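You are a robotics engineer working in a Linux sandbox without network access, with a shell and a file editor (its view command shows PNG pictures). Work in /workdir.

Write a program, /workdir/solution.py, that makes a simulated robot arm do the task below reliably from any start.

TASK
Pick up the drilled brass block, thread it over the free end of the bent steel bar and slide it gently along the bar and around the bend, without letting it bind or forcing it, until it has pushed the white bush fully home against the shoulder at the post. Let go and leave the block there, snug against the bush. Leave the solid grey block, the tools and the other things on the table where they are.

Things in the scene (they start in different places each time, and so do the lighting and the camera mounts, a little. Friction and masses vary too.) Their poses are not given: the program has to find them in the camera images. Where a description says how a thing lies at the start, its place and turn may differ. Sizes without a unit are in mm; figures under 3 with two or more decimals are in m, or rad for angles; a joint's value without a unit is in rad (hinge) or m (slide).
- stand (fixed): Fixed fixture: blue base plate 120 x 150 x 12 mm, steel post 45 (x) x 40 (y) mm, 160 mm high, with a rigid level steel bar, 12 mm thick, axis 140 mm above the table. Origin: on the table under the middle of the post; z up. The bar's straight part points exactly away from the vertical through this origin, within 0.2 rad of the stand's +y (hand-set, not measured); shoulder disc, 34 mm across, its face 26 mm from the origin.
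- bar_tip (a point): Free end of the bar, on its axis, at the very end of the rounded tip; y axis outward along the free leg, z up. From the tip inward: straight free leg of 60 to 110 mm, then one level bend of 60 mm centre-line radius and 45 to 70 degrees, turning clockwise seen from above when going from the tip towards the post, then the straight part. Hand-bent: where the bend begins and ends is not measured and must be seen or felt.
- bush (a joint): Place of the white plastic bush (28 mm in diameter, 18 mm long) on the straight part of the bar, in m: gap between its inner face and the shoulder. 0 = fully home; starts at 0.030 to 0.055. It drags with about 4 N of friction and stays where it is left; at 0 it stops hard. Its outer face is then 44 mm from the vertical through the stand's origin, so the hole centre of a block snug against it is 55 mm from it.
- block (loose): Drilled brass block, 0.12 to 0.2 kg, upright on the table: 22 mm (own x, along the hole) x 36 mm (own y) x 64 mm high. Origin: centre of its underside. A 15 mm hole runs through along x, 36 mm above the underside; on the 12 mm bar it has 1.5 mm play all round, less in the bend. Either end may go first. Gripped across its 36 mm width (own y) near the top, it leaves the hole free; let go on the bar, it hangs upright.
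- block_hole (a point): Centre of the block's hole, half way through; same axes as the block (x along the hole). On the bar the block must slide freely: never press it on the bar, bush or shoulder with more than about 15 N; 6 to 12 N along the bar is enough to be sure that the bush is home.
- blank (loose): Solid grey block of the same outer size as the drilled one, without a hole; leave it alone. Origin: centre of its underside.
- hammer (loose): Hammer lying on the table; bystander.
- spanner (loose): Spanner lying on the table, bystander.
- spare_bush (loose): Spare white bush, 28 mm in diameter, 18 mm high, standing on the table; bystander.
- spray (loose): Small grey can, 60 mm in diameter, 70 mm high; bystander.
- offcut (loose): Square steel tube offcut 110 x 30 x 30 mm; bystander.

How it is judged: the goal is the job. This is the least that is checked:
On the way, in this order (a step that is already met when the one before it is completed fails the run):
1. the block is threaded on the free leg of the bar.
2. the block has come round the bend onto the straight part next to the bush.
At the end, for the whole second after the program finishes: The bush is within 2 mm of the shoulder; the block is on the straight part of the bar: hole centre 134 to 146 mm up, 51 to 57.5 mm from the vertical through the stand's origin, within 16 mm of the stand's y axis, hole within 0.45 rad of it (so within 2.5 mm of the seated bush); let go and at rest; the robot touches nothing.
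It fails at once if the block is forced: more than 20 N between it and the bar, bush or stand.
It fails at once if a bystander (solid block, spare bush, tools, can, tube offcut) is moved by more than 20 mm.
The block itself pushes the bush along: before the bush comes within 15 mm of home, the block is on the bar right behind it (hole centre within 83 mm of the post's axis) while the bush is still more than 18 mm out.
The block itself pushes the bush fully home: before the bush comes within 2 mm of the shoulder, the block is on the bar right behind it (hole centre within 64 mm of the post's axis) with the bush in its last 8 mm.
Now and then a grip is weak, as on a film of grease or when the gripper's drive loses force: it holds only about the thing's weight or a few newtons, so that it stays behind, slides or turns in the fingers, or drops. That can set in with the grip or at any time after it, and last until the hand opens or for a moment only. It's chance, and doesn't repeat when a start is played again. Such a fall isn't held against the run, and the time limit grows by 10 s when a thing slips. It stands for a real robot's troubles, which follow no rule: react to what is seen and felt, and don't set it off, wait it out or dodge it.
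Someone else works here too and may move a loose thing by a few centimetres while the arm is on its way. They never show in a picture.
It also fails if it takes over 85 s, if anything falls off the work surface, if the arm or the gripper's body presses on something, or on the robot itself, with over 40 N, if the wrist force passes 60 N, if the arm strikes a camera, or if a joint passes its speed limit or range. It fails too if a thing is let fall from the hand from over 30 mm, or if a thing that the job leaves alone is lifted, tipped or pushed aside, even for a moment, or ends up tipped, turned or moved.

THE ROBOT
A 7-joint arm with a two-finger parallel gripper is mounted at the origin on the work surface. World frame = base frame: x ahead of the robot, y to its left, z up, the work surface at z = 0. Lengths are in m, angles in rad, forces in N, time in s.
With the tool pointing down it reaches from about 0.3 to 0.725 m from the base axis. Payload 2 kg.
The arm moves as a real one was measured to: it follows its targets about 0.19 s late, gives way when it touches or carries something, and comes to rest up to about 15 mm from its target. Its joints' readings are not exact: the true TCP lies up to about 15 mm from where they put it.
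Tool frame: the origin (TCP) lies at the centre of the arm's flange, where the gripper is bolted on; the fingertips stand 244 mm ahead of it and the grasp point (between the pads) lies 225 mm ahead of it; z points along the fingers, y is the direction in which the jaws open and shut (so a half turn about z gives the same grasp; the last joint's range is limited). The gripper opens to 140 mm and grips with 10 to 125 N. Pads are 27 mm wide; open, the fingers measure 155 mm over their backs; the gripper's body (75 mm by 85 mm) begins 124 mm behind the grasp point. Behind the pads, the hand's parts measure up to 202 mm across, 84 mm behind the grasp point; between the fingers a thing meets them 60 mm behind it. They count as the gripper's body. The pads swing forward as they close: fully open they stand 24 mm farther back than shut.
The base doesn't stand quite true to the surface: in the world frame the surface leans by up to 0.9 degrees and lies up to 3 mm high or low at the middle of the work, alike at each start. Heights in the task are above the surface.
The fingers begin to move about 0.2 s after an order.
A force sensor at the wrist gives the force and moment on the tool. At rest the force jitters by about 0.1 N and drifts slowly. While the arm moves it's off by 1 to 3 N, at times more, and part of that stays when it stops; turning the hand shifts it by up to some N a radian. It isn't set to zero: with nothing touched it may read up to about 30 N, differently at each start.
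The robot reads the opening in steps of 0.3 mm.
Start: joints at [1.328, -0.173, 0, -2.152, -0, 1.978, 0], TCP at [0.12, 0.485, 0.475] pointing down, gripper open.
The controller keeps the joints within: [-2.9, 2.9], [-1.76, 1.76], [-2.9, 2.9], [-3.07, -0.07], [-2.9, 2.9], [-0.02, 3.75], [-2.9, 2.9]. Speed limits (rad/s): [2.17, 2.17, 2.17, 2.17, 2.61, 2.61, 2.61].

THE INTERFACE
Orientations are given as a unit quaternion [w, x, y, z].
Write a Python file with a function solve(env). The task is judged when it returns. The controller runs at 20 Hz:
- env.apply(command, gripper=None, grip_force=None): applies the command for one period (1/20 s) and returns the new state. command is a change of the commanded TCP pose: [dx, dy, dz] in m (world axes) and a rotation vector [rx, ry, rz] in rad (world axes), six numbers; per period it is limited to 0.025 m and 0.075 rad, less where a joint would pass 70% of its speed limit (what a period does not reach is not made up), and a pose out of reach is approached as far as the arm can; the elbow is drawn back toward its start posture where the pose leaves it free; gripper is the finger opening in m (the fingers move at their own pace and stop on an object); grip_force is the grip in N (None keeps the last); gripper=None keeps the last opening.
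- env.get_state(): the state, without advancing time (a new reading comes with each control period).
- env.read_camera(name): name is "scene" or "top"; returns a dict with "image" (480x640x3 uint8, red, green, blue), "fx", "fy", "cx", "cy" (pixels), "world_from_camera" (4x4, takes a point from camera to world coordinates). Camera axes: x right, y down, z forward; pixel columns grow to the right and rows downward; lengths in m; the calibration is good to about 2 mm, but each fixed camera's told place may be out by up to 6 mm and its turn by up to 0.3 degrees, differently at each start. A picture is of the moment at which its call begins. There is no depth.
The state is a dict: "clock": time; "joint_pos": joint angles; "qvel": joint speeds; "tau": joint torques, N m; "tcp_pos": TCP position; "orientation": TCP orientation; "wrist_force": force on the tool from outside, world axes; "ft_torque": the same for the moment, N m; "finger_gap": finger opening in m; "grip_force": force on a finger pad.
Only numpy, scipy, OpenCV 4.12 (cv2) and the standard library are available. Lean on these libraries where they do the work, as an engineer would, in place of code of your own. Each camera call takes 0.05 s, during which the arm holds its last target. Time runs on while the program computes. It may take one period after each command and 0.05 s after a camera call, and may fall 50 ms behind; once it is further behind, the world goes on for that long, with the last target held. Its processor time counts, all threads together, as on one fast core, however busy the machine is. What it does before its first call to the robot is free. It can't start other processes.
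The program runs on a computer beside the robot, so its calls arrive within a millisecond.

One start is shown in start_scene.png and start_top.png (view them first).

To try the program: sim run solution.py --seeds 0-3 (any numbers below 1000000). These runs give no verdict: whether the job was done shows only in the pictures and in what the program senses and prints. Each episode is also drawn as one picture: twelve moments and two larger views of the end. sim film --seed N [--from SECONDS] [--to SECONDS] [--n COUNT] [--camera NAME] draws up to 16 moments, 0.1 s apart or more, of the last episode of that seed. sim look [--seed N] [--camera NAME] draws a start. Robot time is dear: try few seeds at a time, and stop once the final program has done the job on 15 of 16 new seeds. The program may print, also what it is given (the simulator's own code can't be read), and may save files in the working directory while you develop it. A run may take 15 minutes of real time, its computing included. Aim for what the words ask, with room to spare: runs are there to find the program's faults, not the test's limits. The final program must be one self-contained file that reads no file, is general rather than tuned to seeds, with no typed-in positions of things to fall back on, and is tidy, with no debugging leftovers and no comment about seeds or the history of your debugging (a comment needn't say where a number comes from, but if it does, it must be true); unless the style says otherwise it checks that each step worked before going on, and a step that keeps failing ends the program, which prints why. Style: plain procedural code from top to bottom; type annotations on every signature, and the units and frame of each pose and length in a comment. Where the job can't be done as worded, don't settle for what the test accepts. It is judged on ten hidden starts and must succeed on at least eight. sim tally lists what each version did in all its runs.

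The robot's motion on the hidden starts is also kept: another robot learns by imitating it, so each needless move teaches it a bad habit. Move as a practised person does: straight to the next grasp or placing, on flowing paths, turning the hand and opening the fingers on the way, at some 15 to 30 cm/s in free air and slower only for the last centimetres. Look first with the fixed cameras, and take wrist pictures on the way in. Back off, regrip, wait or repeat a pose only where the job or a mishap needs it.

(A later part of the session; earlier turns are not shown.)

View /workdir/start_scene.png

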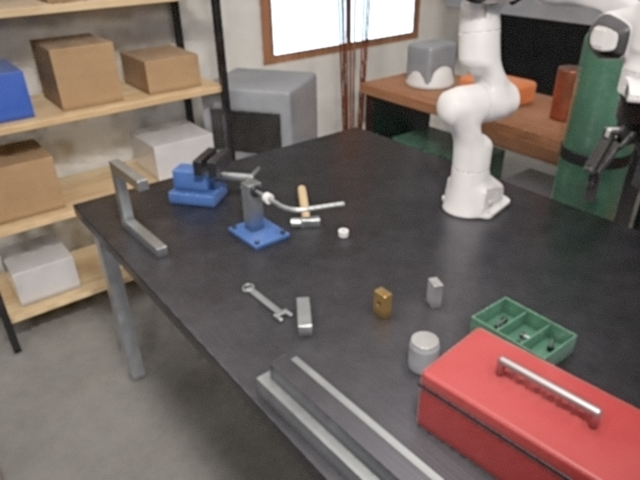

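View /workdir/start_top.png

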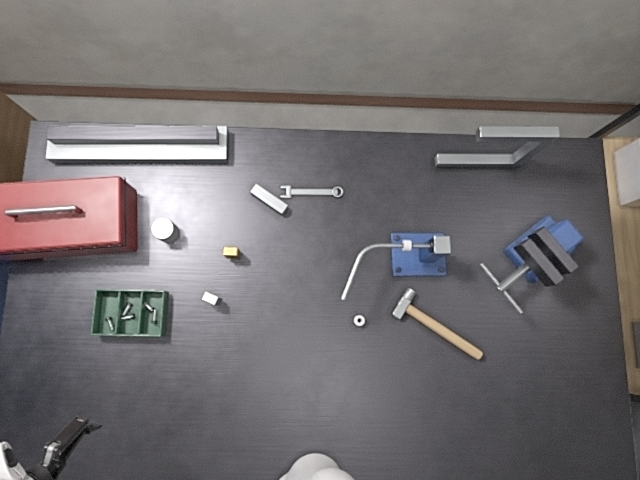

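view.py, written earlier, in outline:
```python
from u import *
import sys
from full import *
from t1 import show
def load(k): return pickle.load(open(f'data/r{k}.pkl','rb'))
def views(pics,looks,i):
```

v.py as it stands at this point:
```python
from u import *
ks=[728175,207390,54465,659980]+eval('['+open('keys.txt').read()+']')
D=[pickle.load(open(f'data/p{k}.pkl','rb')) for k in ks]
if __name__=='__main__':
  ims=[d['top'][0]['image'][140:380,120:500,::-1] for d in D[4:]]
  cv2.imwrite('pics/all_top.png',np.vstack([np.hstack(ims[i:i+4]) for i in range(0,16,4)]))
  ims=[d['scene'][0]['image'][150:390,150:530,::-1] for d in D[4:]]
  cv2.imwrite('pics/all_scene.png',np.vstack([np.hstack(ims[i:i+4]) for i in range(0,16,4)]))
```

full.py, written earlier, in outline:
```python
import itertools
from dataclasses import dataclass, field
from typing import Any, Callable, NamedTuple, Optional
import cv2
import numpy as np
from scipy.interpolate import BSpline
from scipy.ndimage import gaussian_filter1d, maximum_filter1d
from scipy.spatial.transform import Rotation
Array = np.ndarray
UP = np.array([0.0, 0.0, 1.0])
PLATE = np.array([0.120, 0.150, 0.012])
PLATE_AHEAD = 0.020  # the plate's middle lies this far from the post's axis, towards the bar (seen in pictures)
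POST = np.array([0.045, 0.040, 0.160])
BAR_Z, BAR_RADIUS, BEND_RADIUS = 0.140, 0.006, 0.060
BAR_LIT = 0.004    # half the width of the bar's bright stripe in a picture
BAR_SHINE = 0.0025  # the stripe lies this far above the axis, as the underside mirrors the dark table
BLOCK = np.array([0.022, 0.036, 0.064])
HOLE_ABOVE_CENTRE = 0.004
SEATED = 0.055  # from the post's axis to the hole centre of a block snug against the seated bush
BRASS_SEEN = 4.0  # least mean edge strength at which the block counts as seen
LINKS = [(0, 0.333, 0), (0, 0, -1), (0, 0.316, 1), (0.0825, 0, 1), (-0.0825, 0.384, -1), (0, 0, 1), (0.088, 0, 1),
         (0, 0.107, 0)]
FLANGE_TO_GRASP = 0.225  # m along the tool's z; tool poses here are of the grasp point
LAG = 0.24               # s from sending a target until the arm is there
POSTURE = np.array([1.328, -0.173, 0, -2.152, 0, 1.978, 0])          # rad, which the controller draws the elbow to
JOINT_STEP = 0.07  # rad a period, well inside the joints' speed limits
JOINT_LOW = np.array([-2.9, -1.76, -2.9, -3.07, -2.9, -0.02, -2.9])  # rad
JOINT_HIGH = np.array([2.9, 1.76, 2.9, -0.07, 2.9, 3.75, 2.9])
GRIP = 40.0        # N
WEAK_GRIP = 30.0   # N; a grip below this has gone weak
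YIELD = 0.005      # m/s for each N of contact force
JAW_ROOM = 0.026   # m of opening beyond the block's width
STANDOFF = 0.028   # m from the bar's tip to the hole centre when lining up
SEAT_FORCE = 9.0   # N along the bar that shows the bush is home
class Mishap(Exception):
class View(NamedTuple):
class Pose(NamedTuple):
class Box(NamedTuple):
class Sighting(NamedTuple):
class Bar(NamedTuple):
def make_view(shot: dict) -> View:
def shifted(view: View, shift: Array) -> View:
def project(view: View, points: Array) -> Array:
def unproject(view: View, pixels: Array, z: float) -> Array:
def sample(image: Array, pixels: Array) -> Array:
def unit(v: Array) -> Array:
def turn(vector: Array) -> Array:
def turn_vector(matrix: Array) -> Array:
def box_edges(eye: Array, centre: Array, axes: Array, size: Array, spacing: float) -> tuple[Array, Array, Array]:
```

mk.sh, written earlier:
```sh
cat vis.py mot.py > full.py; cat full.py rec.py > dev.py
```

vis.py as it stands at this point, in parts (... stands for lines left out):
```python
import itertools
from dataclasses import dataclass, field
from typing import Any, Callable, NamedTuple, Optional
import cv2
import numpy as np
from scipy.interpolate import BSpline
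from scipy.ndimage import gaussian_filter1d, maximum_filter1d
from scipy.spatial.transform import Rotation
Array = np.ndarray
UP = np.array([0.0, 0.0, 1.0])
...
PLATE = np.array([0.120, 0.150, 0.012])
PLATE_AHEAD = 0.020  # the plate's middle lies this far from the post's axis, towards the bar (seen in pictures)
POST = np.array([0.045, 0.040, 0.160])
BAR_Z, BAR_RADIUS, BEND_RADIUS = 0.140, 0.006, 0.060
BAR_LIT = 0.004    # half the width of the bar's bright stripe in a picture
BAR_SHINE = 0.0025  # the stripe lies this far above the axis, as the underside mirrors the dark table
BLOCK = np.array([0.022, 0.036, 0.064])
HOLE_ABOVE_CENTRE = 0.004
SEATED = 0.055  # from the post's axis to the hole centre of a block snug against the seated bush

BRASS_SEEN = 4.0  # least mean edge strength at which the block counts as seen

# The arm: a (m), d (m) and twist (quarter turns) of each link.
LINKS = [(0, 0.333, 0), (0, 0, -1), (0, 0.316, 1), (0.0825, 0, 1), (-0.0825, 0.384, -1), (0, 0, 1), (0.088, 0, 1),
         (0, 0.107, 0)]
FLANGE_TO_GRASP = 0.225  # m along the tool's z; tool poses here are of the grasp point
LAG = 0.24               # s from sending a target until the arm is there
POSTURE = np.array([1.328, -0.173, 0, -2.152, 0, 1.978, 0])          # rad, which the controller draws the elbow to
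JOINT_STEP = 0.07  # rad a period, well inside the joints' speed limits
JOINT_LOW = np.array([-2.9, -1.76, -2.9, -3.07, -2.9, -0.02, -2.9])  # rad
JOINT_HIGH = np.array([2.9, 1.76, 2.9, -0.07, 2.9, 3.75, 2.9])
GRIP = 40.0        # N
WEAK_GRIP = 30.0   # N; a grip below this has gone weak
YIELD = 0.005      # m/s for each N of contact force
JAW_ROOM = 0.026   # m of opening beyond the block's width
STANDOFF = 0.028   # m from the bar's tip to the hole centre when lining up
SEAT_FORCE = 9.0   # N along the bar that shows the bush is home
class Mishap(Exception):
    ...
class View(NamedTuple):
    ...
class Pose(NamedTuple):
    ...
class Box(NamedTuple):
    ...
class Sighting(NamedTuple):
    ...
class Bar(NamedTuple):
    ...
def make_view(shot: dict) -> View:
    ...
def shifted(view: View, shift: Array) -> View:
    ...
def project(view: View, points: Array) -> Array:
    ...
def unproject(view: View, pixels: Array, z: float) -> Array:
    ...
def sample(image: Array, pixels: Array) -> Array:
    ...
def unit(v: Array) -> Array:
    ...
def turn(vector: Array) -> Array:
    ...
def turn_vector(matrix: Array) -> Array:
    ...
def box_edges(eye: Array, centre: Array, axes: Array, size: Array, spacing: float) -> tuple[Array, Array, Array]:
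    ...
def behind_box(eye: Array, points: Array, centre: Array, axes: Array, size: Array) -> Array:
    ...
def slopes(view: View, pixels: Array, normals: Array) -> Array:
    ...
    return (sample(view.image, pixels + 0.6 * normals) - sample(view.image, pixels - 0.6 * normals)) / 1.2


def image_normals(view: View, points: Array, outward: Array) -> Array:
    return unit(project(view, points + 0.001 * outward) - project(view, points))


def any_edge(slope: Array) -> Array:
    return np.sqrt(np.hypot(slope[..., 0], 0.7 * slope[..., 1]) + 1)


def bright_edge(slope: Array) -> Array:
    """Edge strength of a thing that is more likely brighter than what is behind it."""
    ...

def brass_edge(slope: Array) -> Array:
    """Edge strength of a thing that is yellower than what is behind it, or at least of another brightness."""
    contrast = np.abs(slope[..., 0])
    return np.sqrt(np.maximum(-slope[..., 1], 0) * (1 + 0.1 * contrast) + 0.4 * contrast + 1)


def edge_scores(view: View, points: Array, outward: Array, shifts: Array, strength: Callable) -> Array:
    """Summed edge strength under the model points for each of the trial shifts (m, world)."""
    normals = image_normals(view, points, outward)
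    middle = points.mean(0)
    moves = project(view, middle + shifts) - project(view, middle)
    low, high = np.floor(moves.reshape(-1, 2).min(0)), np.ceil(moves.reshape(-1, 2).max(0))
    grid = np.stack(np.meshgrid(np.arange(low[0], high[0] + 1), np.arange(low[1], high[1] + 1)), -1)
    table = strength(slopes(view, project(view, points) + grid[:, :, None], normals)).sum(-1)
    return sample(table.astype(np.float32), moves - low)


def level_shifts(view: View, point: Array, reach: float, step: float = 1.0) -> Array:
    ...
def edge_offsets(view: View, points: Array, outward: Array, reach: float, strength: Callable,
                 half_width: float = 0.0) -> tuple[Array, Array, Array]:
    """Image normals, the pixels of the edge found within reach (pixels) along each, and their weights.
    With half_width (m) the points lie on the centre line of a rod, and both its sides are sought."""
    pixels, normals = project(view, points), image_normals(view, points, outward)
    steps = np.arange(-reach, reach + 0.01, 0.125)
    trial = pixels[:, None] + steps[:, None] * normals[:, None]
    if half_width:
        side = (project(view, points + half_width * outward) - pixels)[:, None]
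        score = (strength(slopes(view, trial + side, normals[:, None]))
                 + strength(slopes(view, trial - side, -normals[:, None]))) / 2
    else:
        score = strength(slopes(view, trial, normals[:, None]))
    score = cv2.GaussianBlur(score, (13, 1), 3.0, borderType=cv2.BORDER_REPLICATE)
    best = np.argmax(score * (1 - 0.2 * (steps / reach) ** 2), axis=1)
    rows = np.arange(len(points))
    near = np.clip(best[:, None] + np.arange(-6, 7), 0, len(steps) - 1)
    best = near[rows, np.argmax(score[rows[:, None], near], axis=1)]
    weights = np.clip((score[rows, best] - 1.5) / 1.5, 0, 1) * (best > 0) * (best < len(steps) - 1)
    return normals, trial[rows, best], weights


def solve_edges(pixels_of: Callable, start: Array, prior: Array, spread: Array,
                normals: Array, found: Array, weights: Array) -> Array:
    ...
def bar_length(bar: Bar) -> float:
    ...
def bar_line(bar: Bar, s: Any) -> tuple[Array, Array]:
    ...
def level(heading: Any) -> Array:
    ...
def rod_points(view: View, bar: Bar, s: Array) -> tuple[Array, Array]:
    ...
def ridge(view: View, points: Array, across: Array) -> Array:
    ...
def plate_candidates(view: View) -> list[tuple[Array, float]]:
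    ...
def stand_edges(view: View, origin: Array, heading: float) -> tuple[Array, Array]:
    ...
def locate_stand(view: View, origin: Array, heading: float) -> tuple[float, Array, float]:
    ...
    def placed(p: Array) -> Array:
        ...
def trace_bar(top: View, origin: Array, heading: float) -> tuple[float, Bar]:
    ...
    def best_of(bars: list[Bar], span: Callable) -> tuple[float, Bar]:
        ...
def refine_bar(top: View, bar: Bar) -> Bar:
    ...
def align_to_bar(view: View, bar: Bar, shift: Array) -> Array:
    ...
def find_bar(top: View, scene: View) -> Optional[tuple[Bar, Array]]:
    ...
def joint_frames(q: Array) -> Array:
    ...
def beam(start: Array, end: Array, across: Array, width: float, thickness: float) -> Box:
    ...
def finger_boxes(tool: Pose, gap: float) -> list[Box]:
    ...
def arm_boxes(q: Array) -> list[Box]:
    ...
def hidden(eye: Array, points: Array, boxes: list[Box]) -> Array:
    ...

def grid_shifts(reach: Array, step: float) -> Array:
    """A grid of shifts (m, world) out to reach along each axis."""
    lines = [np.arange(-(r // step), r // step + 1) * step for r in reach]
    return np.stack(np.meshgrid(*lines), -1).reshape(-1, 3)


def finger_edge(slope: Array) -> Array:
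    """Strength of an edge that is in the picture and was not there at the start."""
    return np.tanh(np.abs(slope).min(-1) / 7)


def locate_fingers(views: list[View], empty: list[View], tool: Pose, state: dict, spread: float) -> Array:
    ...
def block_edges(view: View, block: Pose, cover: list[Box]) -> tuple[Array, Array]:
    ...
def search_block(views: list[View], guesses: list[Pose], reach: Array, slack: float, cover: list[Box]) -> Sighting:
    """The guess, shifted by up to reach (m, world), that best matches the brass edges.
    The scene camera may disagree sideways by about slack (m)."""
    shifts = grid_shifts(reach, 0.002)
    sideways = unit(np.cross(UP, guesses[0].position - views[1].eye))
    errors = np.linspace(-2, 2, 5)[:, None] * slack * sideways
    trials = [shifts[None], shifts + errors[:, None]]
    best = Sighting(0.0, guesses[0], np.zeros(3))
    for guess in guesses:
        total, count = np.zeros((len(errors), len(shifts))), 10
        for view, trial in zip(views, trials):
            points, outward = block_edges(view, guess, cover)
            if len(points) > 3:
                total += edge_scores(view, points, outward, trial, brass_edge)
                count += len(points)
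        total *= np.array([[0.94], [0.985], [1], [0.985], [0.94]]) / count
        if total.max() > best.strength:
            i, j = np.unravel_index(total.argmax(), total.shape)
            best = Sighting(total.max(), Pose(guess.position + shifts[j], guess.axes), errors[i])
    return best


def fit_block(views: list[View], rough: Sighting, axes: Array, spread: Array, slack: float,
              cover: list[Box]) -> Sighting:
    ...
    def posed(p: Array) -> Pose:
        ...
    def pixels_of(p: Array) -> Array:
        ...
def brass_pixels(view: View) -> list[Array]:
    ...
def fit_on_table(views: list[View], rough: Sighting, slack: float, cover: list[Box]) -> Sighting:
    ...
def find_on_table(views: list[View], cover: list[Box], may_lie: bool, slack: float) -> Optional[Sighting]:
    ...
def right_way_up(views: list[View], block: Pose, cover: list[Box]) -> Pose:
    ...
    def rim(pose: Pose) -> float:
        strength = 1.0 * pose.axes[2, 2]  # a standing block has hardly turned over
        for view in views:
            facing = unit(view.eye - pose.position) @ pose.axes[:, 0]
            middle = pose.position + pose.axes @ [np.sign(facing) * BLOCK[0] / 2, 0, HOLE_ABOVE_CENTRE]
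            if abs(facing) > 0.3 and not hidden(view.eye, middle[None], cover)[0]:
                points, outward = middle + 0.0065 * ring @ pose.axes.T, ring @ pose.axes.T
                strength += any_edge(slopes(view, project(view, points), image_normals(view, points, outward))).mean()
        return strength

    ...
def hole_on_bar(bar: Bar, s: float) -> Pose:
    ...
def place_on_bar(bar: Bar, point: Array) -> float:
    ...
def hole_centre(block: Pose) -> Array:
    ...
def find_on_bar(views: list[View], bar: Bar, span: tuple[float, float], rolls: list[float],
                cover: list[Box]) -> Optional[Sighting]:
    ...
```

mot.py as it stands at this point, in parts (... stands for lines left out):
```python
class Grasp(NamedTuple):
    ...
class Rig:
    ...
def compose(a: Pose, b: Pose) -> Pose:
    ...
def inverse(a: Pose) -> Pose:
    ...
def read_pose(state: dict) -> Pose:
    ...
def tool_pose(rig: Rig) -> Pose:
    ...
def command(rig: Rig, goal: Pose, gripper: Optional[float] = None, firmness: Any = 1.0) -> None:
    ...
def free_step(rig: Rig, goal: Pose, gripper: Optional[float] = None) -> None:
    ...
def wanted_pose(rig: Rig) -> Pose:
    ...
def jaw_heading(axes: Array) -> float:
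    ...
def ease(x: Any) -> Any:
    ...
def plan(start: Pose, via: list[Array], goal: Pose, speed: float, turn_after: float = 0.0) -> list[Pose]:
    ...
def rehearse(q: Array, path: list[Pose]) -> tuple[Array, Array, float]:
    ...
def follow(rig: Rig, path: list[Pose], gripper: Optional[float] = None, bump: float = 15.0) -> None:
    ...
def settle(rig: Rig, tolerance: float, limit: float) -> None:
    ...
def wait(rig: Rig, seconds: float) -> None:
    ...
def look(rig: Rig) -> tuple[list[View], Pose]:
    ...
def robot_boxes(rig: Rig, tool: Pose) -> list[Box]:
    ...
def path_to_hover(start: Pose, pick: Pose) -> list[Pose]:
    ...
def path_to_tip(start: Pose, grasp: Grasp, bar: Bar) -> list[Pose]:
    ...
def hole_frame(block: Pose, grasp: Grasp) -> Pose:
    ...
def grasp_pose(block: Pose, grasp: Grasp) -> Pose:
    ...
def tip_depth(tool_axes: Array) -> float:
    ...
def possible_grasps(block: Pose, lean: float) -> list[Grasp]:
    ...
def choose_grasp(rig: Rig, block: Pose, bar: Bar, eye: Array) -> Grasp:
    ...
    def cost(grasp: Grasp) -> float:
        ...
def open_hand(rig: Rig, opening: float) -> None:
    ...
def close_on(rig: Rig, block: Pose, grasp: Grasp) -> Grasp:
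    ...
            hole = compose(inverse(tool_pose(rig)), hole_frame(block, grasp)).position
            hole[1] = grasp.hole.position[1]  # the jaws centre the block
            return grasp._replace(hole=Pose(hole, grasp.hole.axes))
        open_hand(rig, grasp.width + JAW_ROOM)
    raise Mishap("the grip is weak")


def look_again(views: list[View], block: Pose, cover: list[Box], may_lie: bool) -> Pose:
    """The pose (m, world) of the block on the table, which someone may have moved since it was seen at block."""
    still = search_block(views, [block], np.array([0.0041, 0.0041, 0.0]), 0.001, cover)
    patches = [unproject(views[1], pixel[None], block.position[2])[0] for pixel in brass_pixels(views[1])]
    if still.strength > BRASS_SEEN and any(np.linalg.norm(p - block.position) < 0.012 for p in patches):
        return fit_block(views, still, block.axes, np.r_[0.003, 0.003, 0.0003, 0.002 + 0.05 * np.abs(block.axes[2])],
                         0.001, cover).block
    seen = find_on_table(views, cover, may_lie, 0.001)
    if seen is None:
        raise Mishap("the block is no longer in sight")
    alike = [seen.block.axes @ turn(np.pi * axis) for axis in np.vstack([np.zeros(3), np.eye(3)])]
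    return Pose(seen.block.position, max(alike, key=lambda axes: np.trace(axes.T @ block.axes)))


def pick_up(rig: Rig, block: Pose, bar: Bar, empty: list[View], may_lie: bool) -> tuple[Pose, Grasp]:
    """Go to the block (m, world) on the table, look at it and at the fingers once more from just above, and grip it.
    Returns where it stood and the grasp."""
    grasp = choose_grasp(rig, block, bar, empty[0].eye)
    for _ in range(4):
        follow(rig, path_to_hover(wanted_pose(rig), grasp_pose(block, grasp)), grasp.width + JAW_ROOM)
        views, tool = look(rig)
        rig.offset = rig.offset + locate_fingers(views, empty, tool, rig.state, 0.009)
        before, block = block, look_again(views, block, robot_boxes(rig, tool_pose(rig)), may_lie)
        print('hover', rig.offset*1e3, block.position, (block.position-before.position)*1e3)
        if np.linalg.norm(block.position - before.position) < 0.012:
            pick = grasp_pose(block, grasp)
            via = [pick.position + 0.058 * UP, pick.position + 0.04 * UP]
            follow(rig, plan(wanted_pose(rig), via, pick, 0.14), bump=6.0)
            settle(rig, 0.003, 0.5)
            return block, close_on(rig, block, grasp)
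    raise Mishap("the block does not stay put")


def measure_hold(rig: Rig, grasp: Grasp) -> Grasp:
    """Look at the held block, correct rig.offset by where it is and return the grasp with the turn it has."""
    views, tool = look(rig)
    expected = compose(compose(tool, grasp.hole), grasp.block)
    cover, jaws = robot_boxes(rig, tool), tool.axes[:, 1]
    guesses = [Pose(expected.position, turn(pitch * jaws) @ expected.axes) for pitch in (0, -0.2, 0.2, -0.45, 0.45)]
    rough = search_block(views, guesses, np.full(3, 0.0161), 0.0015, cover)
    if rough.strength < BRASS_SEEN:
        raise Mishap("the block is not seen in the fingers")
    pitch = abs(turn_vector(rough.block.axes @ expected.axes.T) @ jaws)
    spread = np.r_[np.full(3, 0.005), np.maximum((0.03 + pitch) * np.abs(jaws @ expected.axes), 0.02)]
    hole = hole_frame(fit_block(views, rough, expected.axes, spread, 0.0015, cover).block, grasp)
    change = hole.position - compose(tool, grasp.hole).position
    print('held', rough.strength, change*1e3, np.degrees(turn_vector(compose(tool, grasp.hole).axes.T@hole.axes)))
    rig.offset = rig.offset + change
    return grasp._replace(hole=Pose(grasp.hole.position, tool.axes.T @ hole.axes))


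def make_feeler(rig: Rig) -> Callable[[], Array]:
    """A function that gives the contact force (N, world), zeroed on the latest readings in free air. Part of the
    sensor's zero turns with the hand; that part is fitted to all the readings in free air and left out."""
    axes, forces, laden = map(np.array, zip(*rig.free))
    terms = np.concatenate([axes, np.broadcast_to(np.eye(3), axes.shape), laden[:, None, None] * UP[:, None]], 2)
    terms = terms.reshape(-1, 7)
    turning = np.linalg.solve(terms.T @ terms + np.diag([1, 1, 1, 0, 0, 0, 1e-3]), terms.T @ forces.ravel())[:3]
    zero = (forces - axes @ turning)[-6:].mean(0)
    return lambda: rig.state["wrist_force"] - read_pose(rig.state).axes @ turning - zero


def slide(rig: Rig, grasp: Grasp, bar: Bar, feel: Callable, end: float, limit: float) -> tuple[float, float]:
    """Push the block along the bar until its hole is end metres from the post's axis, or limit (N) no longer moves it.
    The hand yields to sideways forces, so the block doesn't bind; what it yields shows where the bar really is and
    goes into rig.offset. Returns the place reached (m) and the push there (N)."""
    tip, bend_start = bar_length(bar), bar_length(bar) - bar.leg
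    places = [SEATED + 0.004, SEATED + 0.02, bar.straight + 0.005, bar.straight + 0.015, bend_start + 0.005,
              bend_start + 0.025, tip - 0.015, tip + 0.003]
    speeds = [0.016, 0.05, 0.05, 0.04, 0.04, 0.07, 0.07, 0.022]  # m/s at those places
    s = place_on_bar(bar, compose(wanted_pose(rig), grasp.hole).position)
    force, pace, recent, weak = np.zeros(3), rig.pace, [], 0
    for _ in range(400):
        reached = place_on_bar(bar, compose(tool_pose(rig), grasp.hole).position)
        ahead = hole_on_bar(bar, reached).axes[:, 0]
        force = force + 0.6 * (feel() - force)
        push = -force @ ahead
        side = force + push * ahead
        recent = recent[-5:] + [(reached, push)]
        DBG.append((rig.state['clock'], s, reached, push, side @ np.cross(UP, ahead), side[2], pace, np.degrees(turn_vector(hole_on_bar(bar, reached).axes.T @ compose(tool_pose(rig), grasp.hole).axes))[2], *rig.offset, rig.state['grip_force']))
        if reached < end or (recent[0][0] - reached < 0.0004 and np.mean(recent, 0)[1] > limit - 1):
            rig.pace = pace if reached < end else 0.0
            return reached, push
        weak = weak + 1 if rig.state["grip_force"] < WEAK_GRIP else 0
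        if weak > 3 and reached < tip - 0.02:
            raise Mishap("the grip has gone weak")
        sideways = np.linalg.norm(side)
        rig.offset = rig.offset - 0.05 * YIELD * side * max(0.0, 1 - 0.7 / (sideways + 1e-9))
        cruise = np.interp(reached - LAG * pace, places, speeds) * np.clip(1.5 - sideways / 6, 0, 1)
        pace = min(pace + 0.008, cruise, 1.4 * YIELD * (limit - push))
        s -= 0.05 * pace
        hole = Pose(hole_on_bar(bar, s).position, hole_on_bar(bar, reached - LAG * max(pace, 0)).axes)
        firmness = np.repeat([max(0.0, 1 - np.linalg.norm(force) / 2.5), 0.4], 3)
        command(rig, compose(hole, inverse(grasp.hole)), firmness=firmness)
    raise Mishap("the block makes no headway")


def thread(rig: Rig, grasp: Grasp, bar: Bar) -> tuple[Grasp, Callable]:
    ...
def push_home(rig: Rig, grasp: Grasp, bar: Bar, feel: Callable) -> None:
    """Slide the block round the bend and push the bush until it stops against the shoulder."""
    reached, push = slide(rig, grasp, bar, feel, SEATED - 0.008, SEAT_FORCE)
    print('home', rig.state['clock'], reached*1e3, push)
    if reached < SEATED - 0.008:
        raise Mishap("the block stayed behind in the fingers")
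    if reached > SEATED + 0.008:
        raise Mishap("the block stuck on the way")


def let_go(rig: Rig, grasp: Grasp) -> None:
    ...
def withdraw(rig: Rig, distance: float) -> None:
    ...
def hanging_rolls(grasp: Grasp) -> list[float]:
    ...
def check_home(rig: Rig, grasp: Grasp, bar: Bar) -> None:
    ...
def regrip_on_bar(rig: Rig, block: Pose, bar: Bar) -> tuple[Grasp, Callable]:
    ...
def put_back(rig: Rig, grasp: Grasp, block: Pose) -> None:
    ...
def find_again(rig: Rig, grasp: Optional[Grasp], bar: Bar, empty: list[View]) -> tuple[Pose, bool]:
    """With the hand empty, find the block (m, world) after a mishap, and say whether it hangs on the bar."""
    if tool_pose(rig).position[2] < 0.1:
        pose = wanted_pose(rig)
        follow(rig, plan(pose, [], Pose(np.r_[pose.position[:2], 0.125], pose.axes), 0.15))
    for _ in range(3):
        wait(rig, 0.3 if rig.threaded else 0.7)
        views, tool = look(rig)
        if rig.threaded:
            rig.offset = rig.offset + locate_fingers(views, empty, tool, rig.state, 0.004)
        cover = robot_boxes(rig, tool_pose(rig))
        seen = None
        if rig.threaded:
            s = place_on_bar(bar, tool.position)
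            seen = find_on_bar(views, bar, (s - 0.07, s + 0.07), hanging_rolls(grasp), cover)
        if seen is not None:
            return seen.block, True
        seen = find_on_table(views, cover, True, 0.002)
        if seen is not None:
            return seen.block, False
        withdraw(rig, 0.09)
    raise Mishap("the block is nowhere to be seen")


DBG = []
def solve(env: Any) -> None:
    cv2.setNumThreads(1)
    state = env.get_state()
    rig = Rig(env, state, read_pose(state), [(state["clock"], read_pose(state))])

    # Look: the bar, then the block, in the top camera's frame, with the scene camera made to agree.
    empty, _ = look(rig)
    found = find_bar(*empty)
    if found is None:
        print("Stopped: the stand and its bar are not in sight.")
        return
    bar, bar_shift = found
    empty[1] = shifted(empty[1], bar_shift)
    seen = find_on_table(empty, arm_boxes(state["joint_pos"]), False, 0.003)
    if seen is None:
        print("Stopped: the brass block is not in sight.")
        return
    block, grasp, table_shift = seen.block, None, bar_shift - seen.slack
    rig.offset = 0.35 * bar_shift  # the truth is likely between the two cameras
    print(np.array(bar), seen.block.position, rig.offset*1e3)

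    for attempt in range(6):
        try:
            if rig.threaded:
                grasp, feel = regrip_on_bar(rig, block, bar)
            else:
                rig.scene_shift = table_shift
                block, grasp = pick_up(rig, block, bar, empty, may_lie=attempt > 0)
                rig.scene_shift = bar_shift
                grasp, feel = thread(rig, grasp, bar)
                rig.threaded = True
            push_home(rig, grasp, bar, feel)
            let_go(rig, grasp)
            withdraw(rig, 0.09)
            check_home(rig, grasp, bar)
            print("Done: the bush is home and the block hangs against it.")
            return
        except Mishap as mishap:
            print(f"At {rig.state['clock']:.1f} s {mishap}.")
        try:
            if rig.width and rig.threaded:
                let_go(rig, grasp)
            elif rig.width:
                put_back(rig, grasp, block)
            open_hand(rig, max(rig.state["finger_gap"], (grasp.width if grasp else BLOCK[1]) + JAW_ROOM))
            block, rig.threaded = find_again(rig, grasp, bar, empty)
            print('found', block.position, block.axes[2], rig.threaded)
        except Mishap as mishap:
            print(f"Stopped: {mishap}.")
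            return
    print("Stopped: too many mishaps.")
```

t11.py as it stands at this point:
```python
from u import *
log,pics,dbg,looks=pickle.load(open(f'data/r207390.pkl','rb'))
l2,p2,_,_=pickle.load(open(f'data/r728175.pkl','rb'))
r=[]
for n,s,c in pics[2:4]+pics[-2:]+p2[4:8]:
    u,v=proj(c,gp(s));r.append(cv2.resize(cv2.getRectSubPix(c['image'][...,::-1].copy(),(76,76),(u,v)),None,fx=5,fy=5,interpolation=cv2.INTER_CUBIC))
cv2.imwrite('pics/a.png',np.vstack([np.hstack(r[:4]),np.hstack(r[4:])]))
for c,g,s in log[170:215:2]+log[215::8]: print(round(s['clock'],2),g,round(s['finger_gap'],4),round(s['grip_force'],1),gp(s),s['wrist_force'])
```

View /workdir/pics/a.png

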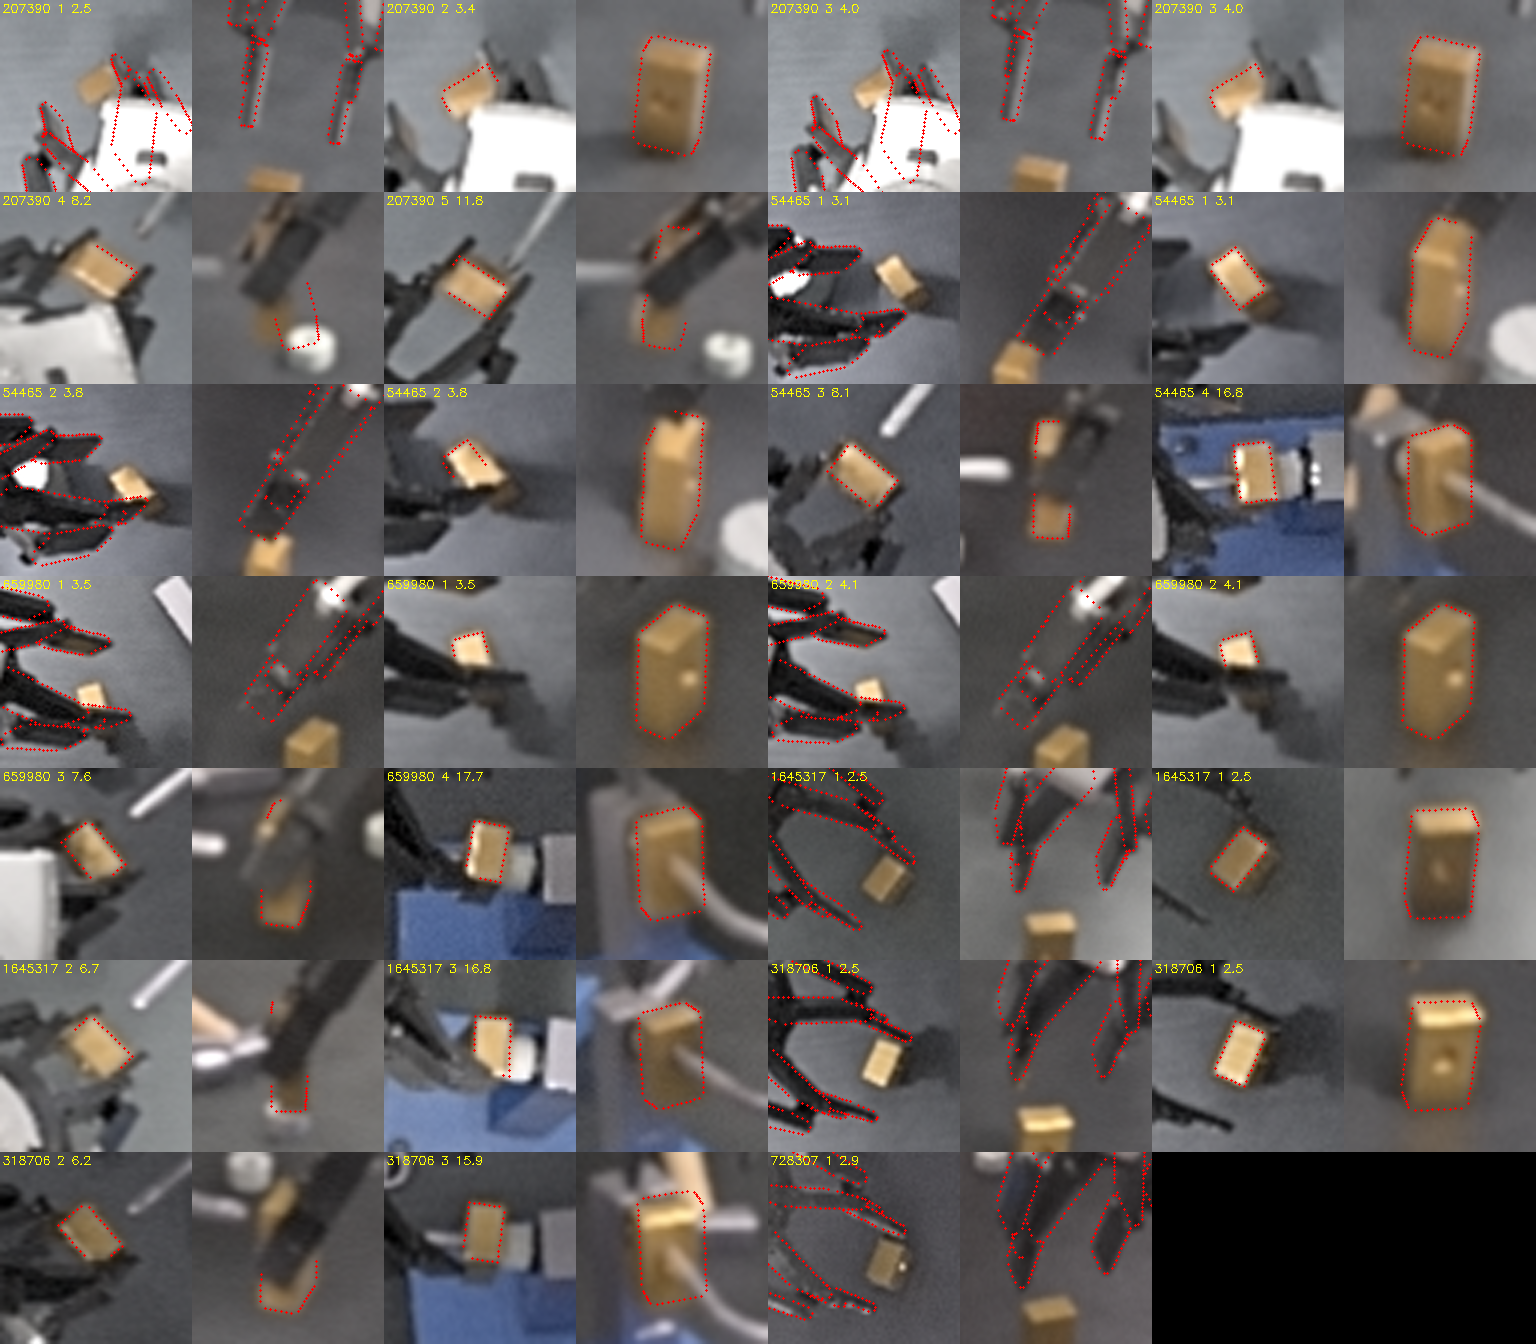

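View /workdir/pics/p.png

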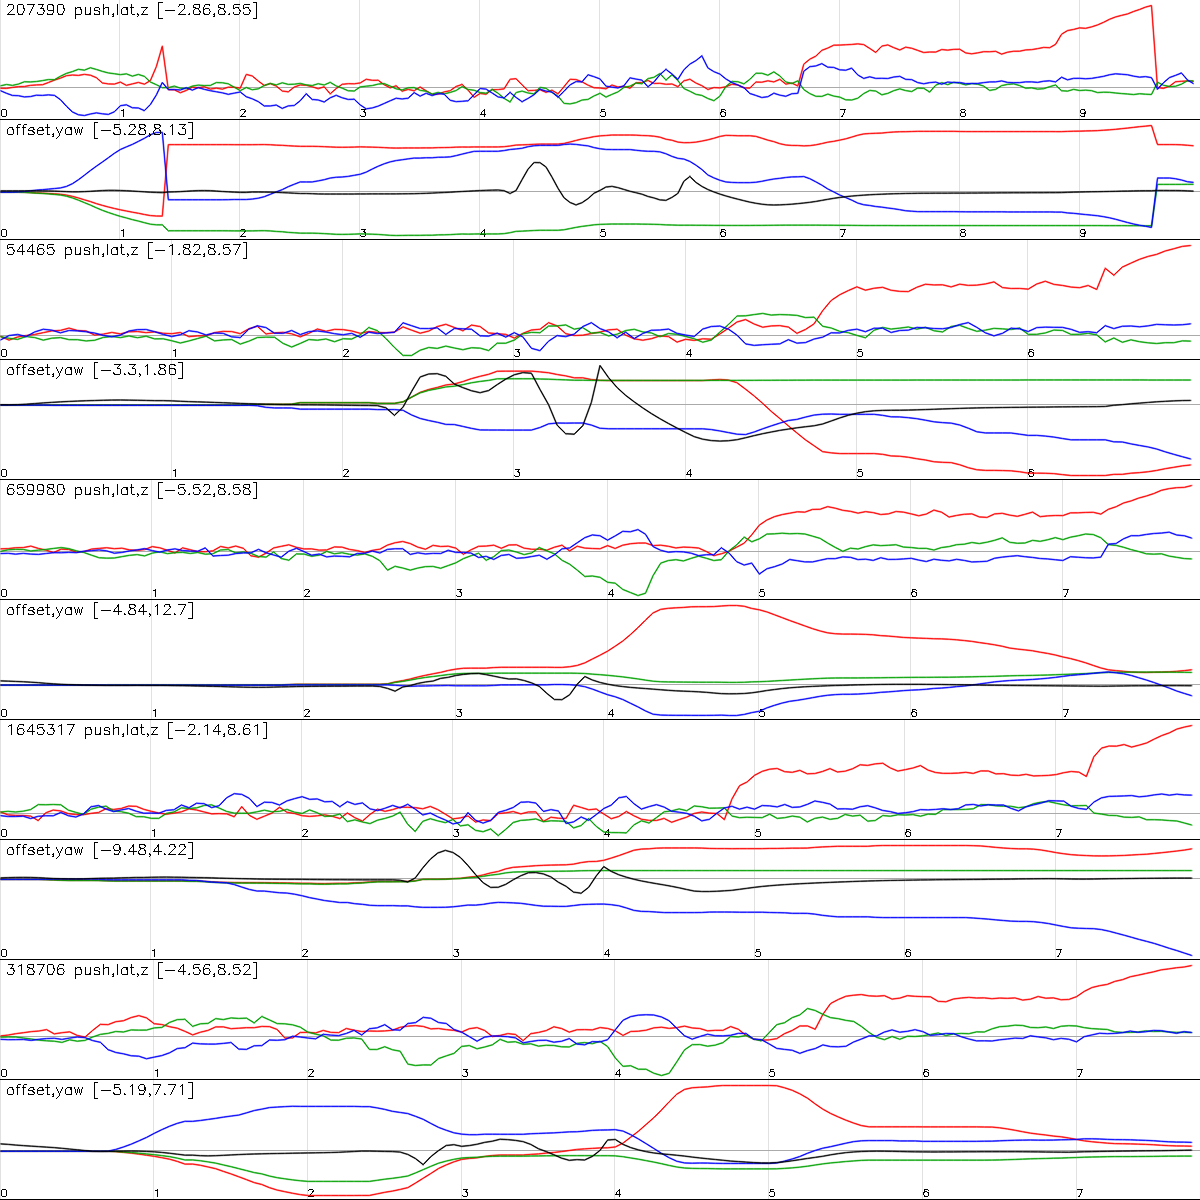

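```bash
cd /workdir; cat > t13.py <<'E'
from view import *
for k in (207390,54465,659980,1645317,318706):
    log,pics,dbg,looks,calls=load(k)
    E=views(pics,looks,0)[0];d=np.array(dbg)
    bar,sh=find_bar(*E)
    print(k)
    for i in range(1,min(len(looks),8)):
        V,C,s,tool=views(pics,looks,i)
        r=locate_fingers(V,E,tool,s,.009)
        print('  ',i,round(s['clock'],1),looks[i][2],(looks[i][0]+r)*1e3,'used',looks[i][0]*1e3)
    print('   slide start',d[0,8:11]*1e3,'end',d[-1,8:11]*1e3)
E
python3 t13.py
```

```text
207390
   1 2.5 0.0 [-9.373  3.644 -5.183] used [-4.401 -0.562  0.   ]
   2 3.4 0.0 [-10.301   5.081  -4.721] used [-9.493  3.569 -5.25 ]
   3 4.0 0.0 [-10.89    4.969  -5.447] used [-9.493  3.569 -5.25 ]
   4 8.2 0.036 [-10.729   9.942  -4.686] used [-10.885   4.907  -5.421]
   5 11.8 0.036 [-8.968  8.725 -2.845] used [-18.147   9.665  -2.439]
   6 22.3 0.0 [-9.901 15.086 -5.592] used [ -7.105   9.556 -14.022]
   7 22.8 0.0 [-9.421 15.484 -6.313] used [ -7.105   9.556 -14.022]
   slide start [-15.233  13.654  -9.722] end [-9.93  16.707 -3.228]
54465
   1 3.1 0.0 [-2.024  2.991 -0.816] used [ 0.467 -5.121  0.   ]
   2 3.8 0.0 [-2.264  2.689  0.279] used [-2.044  3.051 -0.782]
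   3 8.1 0.036 [-0.049 -1.125 -1.095] used [-2.277  2.498  0.011]
   4 16.8 0.0 [-2.891  6.002 -2.683] used [ 0.566 -1.747 -5.697]
   slide start [ 3.376 -2.923 -3.167] end [ 0.566 -1.747 -5.697]
659980
   1 3.5 0.0 [-7.963  1.59   3.612] used [ 0.095 -1.949  0.   ]
   2 4.1 0.0 [-7.882  1.813  3.917] used [-8.024  2.021  4.326]
   3 7.6 0.036 [-7.844 -0.601  6.402] used [-7.944  1.689  3.835]
   4 17.7 0.0 [-2.415  3.837 -5.088] used [-4.429  2.16  -0.074]
   slide start [-6.868  0.152  1.633] end [-4.429  2.16  -0.074]
1645317
   1 2.5 0.0 [-10.272   3.017   0.597] used [-0.614  2.452  0.   ]
   2 6.7 0.036 [-11.785   3.716  -0.971] used [-10.262   3.319   0.917]
   3 16.8 0.0 [-10.306   6.111  -6.06 ] used [ -9.872   4.512 -11.554]
   slide start [-13.67    3.418  -2.076] end [ -9.872   4.512 -11.554]
318706
   1 2.5 0.0 [-8.896  2.539  6.91 ] used [0.193 3.171 0.   ]
   2 6.2 0.036 [-7.169  7.538  1.235] used [-8.934  2.428  5.982]
   3 15.9 0.0 [-9.115  8.39   3.226] used [-7.785  1.287  1.001]
   slide start [-8.37   1.855 -0.036] end [-7.785  1.287  1.001]
```

```bash
cd /workdir; python3 - <<'E'
s=open('vis.py').read()
i=s.index("def any_edge");j=s.index("def edge_scores")
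s=s[:i]+'''def any_edge(view: View, pixels: Array, normals: Array) -> Array:
    slope = slopes(view, pixels, normals)
    return np.sqrt(np.hypot(slope[..., 0], 0.7 * slope[..., 1]) + 1)


def bright_edge(view: View, pixels: Array, normals: Array) -> Array:
    """Edge strength of a thing that is more likely brighter than what is behind it."""
    slope = slopes(view, pixels, normals)[..., 0]
    return np.sqrt(np.maximum(-slope, 0.4 * slope) + 1)


def brass_edge(view: View, pixels: Array, normals: Array) -> Array:
    """Edge strength of a thing that is yellower than what is behind it, or at least of another brightness."""
    slope = slopes(view, pixels, normals)
    contrast = np.minimum(np.abs(slope[..., 0]), 40)
    return np.sqrt(np.maximum(-slope[..., 1], 0) * (1 + 0.1 * contrast) + 0.3 * contrast + 1)


def brass_outline(view: View, pixels: Array, normals: Array) -> Array:
    """About 1 where there is brass inside an edge and none outside, whatever the light."""
    inner, outer = sample(view.image, pixels - 1.7 * normals), sample(view.image, pixels + 1.7 * normals)
    brass_in, brass_out = (np.clip(side[..., 1] / (side[..., 0] + 30) / 0.2, 0, 1.2) for side in (inner, outer))
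    contrast = np.abs(inner[..., 0] - outer[..., 0]) / (inner[..., 0] + outer[..., 0] + 30)
    return brass_in - brass_out + 0.3 * np.minimum(contrast / 0.15, 1)


'''+s[j:]
s=s.replace("strength(slopes(view, project(view, points) + grid[:, :, None], normals))","strength(view, project(view, points) + grid[:, :, None], normals)")
s=s.replace('''        score = (strength(slopes(view, trial + side, normals[:, None]))
                 + strength(slopes(view, trial - side, -normals[:, None]))) / 2''','''        score = (strength(view, trial + side, normals[:, None]) + strength(view, trial - side, -normals[:, None])) / 2''')
s=s.replace("strength(slopes(view, trial, normals[:, None]))","strength(view, trial, normals[:, None])")
s=s.replace("def finger_edge(slope: Array)","def finger_edge(view: View, pixels: Array, normals: Array)").replace("np.abs(slope).min(-1)","np.abs(slopes(view, pixels, normals)).min(-1)")
s=s.replace("any_edge(slopes(view, project(view, points), image_normals(view, points, outward)))","any_edge(view, project(view, points), image_normals(view, points, outward))")
s=s.replace("trial, brass_edge)","trial, brass_outline)")
s=s.replace("BRASS_SEEN = 4.0  # least mean edge strength","BRASS_SEEN = 0.42  # least mean outline strength")
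s=s.replace("np.zeros((len(errors), len(shifts))), 10","np.zeros((len(errors), len(shifts))), 6")
open('vis.py','w').write(s)
s=open('mot.py').read()
i=s.index("def look_again");j=s.index("def pick_up")
s=s[:i]+'''def look_again(views: list[View], block: Pose, cover: list[Box]) -> Pose:
    """The pose (m, world) of the block on the table, which someone may have moved since it was seen at block."""
    rough, sure = search_block(views, [block], np.array([0.06, 0.06, 0.0]), 0.001, cover), 0.04
    if np.linalg.norm(rough.block.position - block.position) > 0.005:
        guesses = [Pose(rough.block.position, turn(yaw * UP) @ block.axes) for yaw in np.linspace(-1.5, 1.5, 11)]
        rough, sure = search_block(views, guesses, np.array([0.0101, 0.0101, 0.0]), 0.001, cover), 0.3
    if rough.strength < BRASS_SEEN:
        raise Mishap("the block is no longer in sight")
    spread = np.r_[0.003, 0.003, 0.0003, 0.002 + sure * np.abs(block.axes[2])]
    return fit_block(views, rough, rough.block.axes, spread, 0.001, cover).block


'''+s[j:]
s=s.replace("tool_pose(rig)), may_lie)","tool_pose(rig)))").replace("empty: list[View], may_lie: bool) -> tuple[Pose, Grasp]","empty: list[View]) -> tuple[Pose, Grasp]").replace(", may_lie=attempt > 0","").replace("for attempt in range(6)","for _ in range(6)")
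i=s.index("def measure_hold");j=s.index("def make_feeler")
s=s[:i]+'''def find_in_hand(views: list[View], expected: Pose, jaws: Array, cover: list[Box]) -> Pose:
    """The pose (m, world) of the held block, which may have slid or turned about the jaws' direction."""
    reach, loose = np.full(3, 0.0161), 0.025
    rough = search_block(views, [expected], reach, 0.0015, cover)
    turned = search_block(views, [Pose(expected.position, turn(pitch * jaws) @ expected.axes)
                                  for pitch in (-0.5, -0.25, 0.25, 0.5)], reach, 0.0015, cover)
    print('inhand', rough.strength, turned.strength)
    if turned.strength > rough.strength + 0.05:
        rough, loose = turned, 0.15
    if rough.strength < BRASS_SEEN:
        raise Mishap("the block is not seen in the fingers")
    spread = np.r_[np.full(3, 0.004), np.maximum(loose * np.abs(jaws @ expected.axes), 0.02)]
    return fit_block(views, rough, rough.block.axes, spread, 0.002, cover).block


def measure_hold(rig: Rig, grasp: Grasp) -> Grasp:
    """Look at the held block, correct rig.offset by where it is and return the grasp with the turn it has."""
    views, tool = look(rig)
    expected = compose(tool, grasp.hole)
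    block = find_in_hand(views, compose(expected, grasp.block), tool.axes[:, 1], robot_boxes(rig, tool))
    hole = hole_frame(block, grasp)
    print('held', (hole.position - expected.position)*1e3, np.degrees(turn_vector(expected.axes.T@hole.axes)))
    rig.offset = rig.offset + hole.position - expected.position
    return grasp._replace(hole=Pose(grasp.hole.position, tool.axes.T @ hole.axes))


'''+s[j:]
s=s.replace("SEATED - 0.008","SEATED - 0.014").replace("rig.state, 0.004)","rig.state, 0.007)").replace("0.05, 0.05, 0.04, 0.04, 0.07","0.05, 0.045, 0.032, 0.035, 0.07")
open('mot.py','w').write(s)
E
sh mk.sh; cat > t14.py <<'E'
from view import *
from v import D
import full
for i,d in enumerate(D):
    top,sc=make_view(d['top'][0]),make_view(d['scene'][0])
    bar,sh=find_bar(top,sc);V=[top,shifted(sc,sh)]
    S=find_on_table(V,arm_boxes(d['s']['joint_pos']),True,.003);b=S.block
    print(i,round(S.strength,2),b.position,S.slack*1e3,b.axes[2,2].round(1),np.degrees(np.arctan2(b.axes[1,0],b.axes[0,0])).round(1))
E
python3 t14.py; cat > t15.py <<'E'
from view import *
import time
T=[]
for k in sys.argv[1:]:
    log,pics,dbg,looks,calls=load(k);done=set()
    E=views(pics,looks,0)[0];bar,sh=find_bar(*E)
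    for name,i,a,r in calls:
        if name!='search_block' or i<1 or i in done or i>6: continue
        done.add(i);V,C,s,tool=views(pics,looks,i);cover=[Box(*x) for x in a[-1]];g=Pose(*a[0][0]);t0=time.process_time()
        try:
            if looks[i][2]: b=find_in_hand(V,g,tool.axes[:,1],cover);kind='hand'
            elif g.position[2]>.1: S=find_on_bar(V,bar,(SEATED,SEATED+.04),[0],cover);b=S.block;kind=f'bar {S.strength:.2f} {place_on_bar(bar,hole_centre(b)):.4f}'
            elif len(a[0])==1: b=look_again(V,g,cover);kind=f'hover {search_block(V,[b],np.zeros(3),.001,cover).strength:.2f}'
            else: continue
        except Exception as e: print(k,i,'FAIL',repr(e));b=g;kind='FAIL'
        print(k,i,kind,(b.position-g.position)*1e3,np.degrees(turn_vector(g.axes.T@b.axes)),round(time.process_time()-t0,2))
        im=np.hstack([show(c,v,block_edges(v,b,cover)[0],b.position,48,48,4) for c,v in zip(C,V)]);cv2.putText(im,f'{k} {i} {kind}',(2,12),0,.4,(0,255,255));T.append(im)
T+=[T[0]*0]*(-len(T)%4)
cv2.imwrite('pics/a.png',np.vstack([np.hstack(T[i:i+4]) for i in range(0,len(T),4)]))
E
python3 t15.py 207390 54465 659980 1645317 318706 728307
```

View /workdir/pics/a.png

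```text
0 0.75 [0.635 0.228 0.037] [-0.239  0.211 -0.   ] 1.0 58.1
1 0.76 [0.437 0.223 0.035] [ 1.777 -1.996  0.   ] 1.0 32.2
2 0.83 [0.64  0.3   0.034] [ 1.882 -1.853  0.   ] 1.0 121.4
3 0.79 [0.687 0.198 0.033] [ 2.513 -2.027  0.   ] 1.0 106.2
4 0.71 [0.469 0.263 0.037] [-3.906  4.36  -0.   ] 1.0 54.8
5 0.79 [0.456 0.228 0.036] [-1.636  1.822 -0.   ] 1.0 64.5
6 0.72 [0.549 0.23  0.033] [-0.97   0.947 -0.   ] 1.0 69.8
7 0.8 [0.389 0.225 0.034] [ 0.579 -0.697  0.   ] 1.0 126.7
8 0.65 [0.53  0.367 0.035] [-0.  0. -0.] 1.0 -6.5
9 0.84 [0.563 0.214 0.034] [ 0.783 -0.75   0.   ] 1.0 97.8
10 0.72 [0.603 0.188 0.037] [ 0.197 -0.171  0.   ] 1.0 164.9
11 0.9 [0.544 0.342 0.037] [-0.156  0.172 -0.   ] 1.0 106.0
12 0.74 [0.534 0.282 0.038] [ 0.057 -0.061  0.   ] 1.0 128.0
13 0.75 [0.527 0.385 0.03 ] [ 0.599 -0.776  0.   ] 1.0 32.5
14 0.72 [0.561 0.18  0.036] [ 0.557 -0.519  0.   ] 1.0 124.4
15 0.74 [0.609 0.235 0.036] [ 2.269 -2.148  0.   ] 1.0 153.0
16 0.81 [0.604 0.166 0.036] [ 2.05 -1.8   0.  ] 1.0 44.8
17 0.8 [0.654 0.188 0.032] [ 0.638 -0.517  0.   ] 1.0 111.8
18 0.82 [0.38  0.341 0.037] [ 1.796 -2.541  0.   ] 1.0 88.6
19 0.79 [0.583 0.322 0.036] [-0.707  0.786 -0.   ] 1.0 40.3
207390 1 hover 0.74 [-0.957  0.14  -0.01 ] [ 0.003 -0.    -0.661] 0.03
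207390 3 hover 0.77 [ 0.242  0.545 -0.026] [ 0.001  0.002 -0.084] 0.02
inhand 0.6591046718840903 0.5943222681681315
207390 4 hand [ 0.65   5.404 -0.817] [ 0.106 -0.389 -0.161] 0.03
inhand 0.5453958418709891 0.680535398210798
207390 5 hand [12.83  -2.725 -2.109] [  0.134 -16.484   0.188] 0.04
207390 6 bar 0.78 0.0558 [ 2.419  0.748 -5.231] [1.833 0.295 1.095] 0.02
54465 1 hover 0.85 [15.591 -9.309  0.049] [0.003 0.006 0.726] 0.05
54465 2 hover 0.85 [-2.095  3.76  -0.023] [-0.     0.008  0.385] 0.02
inhand 0.7877032460432786 0.6908170754568917
54465 3 hand [ 5.579 -5.383 -3.13 ] [-0.07  -0.482 -0.391] 0.04
54465 4 bar 0.83 0.0546 [ 0.926 -0.46  -5.136] [1.407 0.276 1.022] 0.02
659980 1 hover 0.77 [-15.547  19.781   0.049] [ 0.002  0.001 -0.017] 0.04
659980 2 hover 0.78 [ 2.984 -0.611  0.002] [-0.001  0.007 -0.178] 0.02
inhand 0.7251003007155198 0.5971887338452223
659980 3 hand [ 1.312 -1.265 -2.118] [-0.079 -0.055 -0.055] 0.03
659980 4 bar 0.79 0.0560 [ 1.777  0.751 -3.425] [ 1.534 -0.037 -0.18 ] 0.02
1645317 1 hover 0.69 [-3.914 -3.312 -0.022] [  0.008  -0.01  -22.56 ] 0.04
inhand 0.6446157343247357 0.5731636194082407
1645317 2 hand [-3.235  0.543 -2.408] [-0.089 -0.757  0.022] 0.03
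1645317 3 bar 0.75 0.0546 [ 3.255 -0.458 -4.183] [1.873 0.237 0.381] 0.02
318706 1 hover 0.80 [-3.874 -4.612  0.064] [ 0.009 -0.001 -3.017] 0.04
inhand 0.6893827808437063 0.6465410494804382
318706 2 hand [ 0.661 -0.483 -5.807] [ 0.034 -0.847 -0.102] 0.04
318706 3 bar 0.84 0.0558 [-0.024  0.903 -4.599] [-2.984  0.138 -2.349] 0.02
728307 1 hover 0.72 [-0.735 -0.927  0.095] [-0.     0.002 -0.246] 0.02
```

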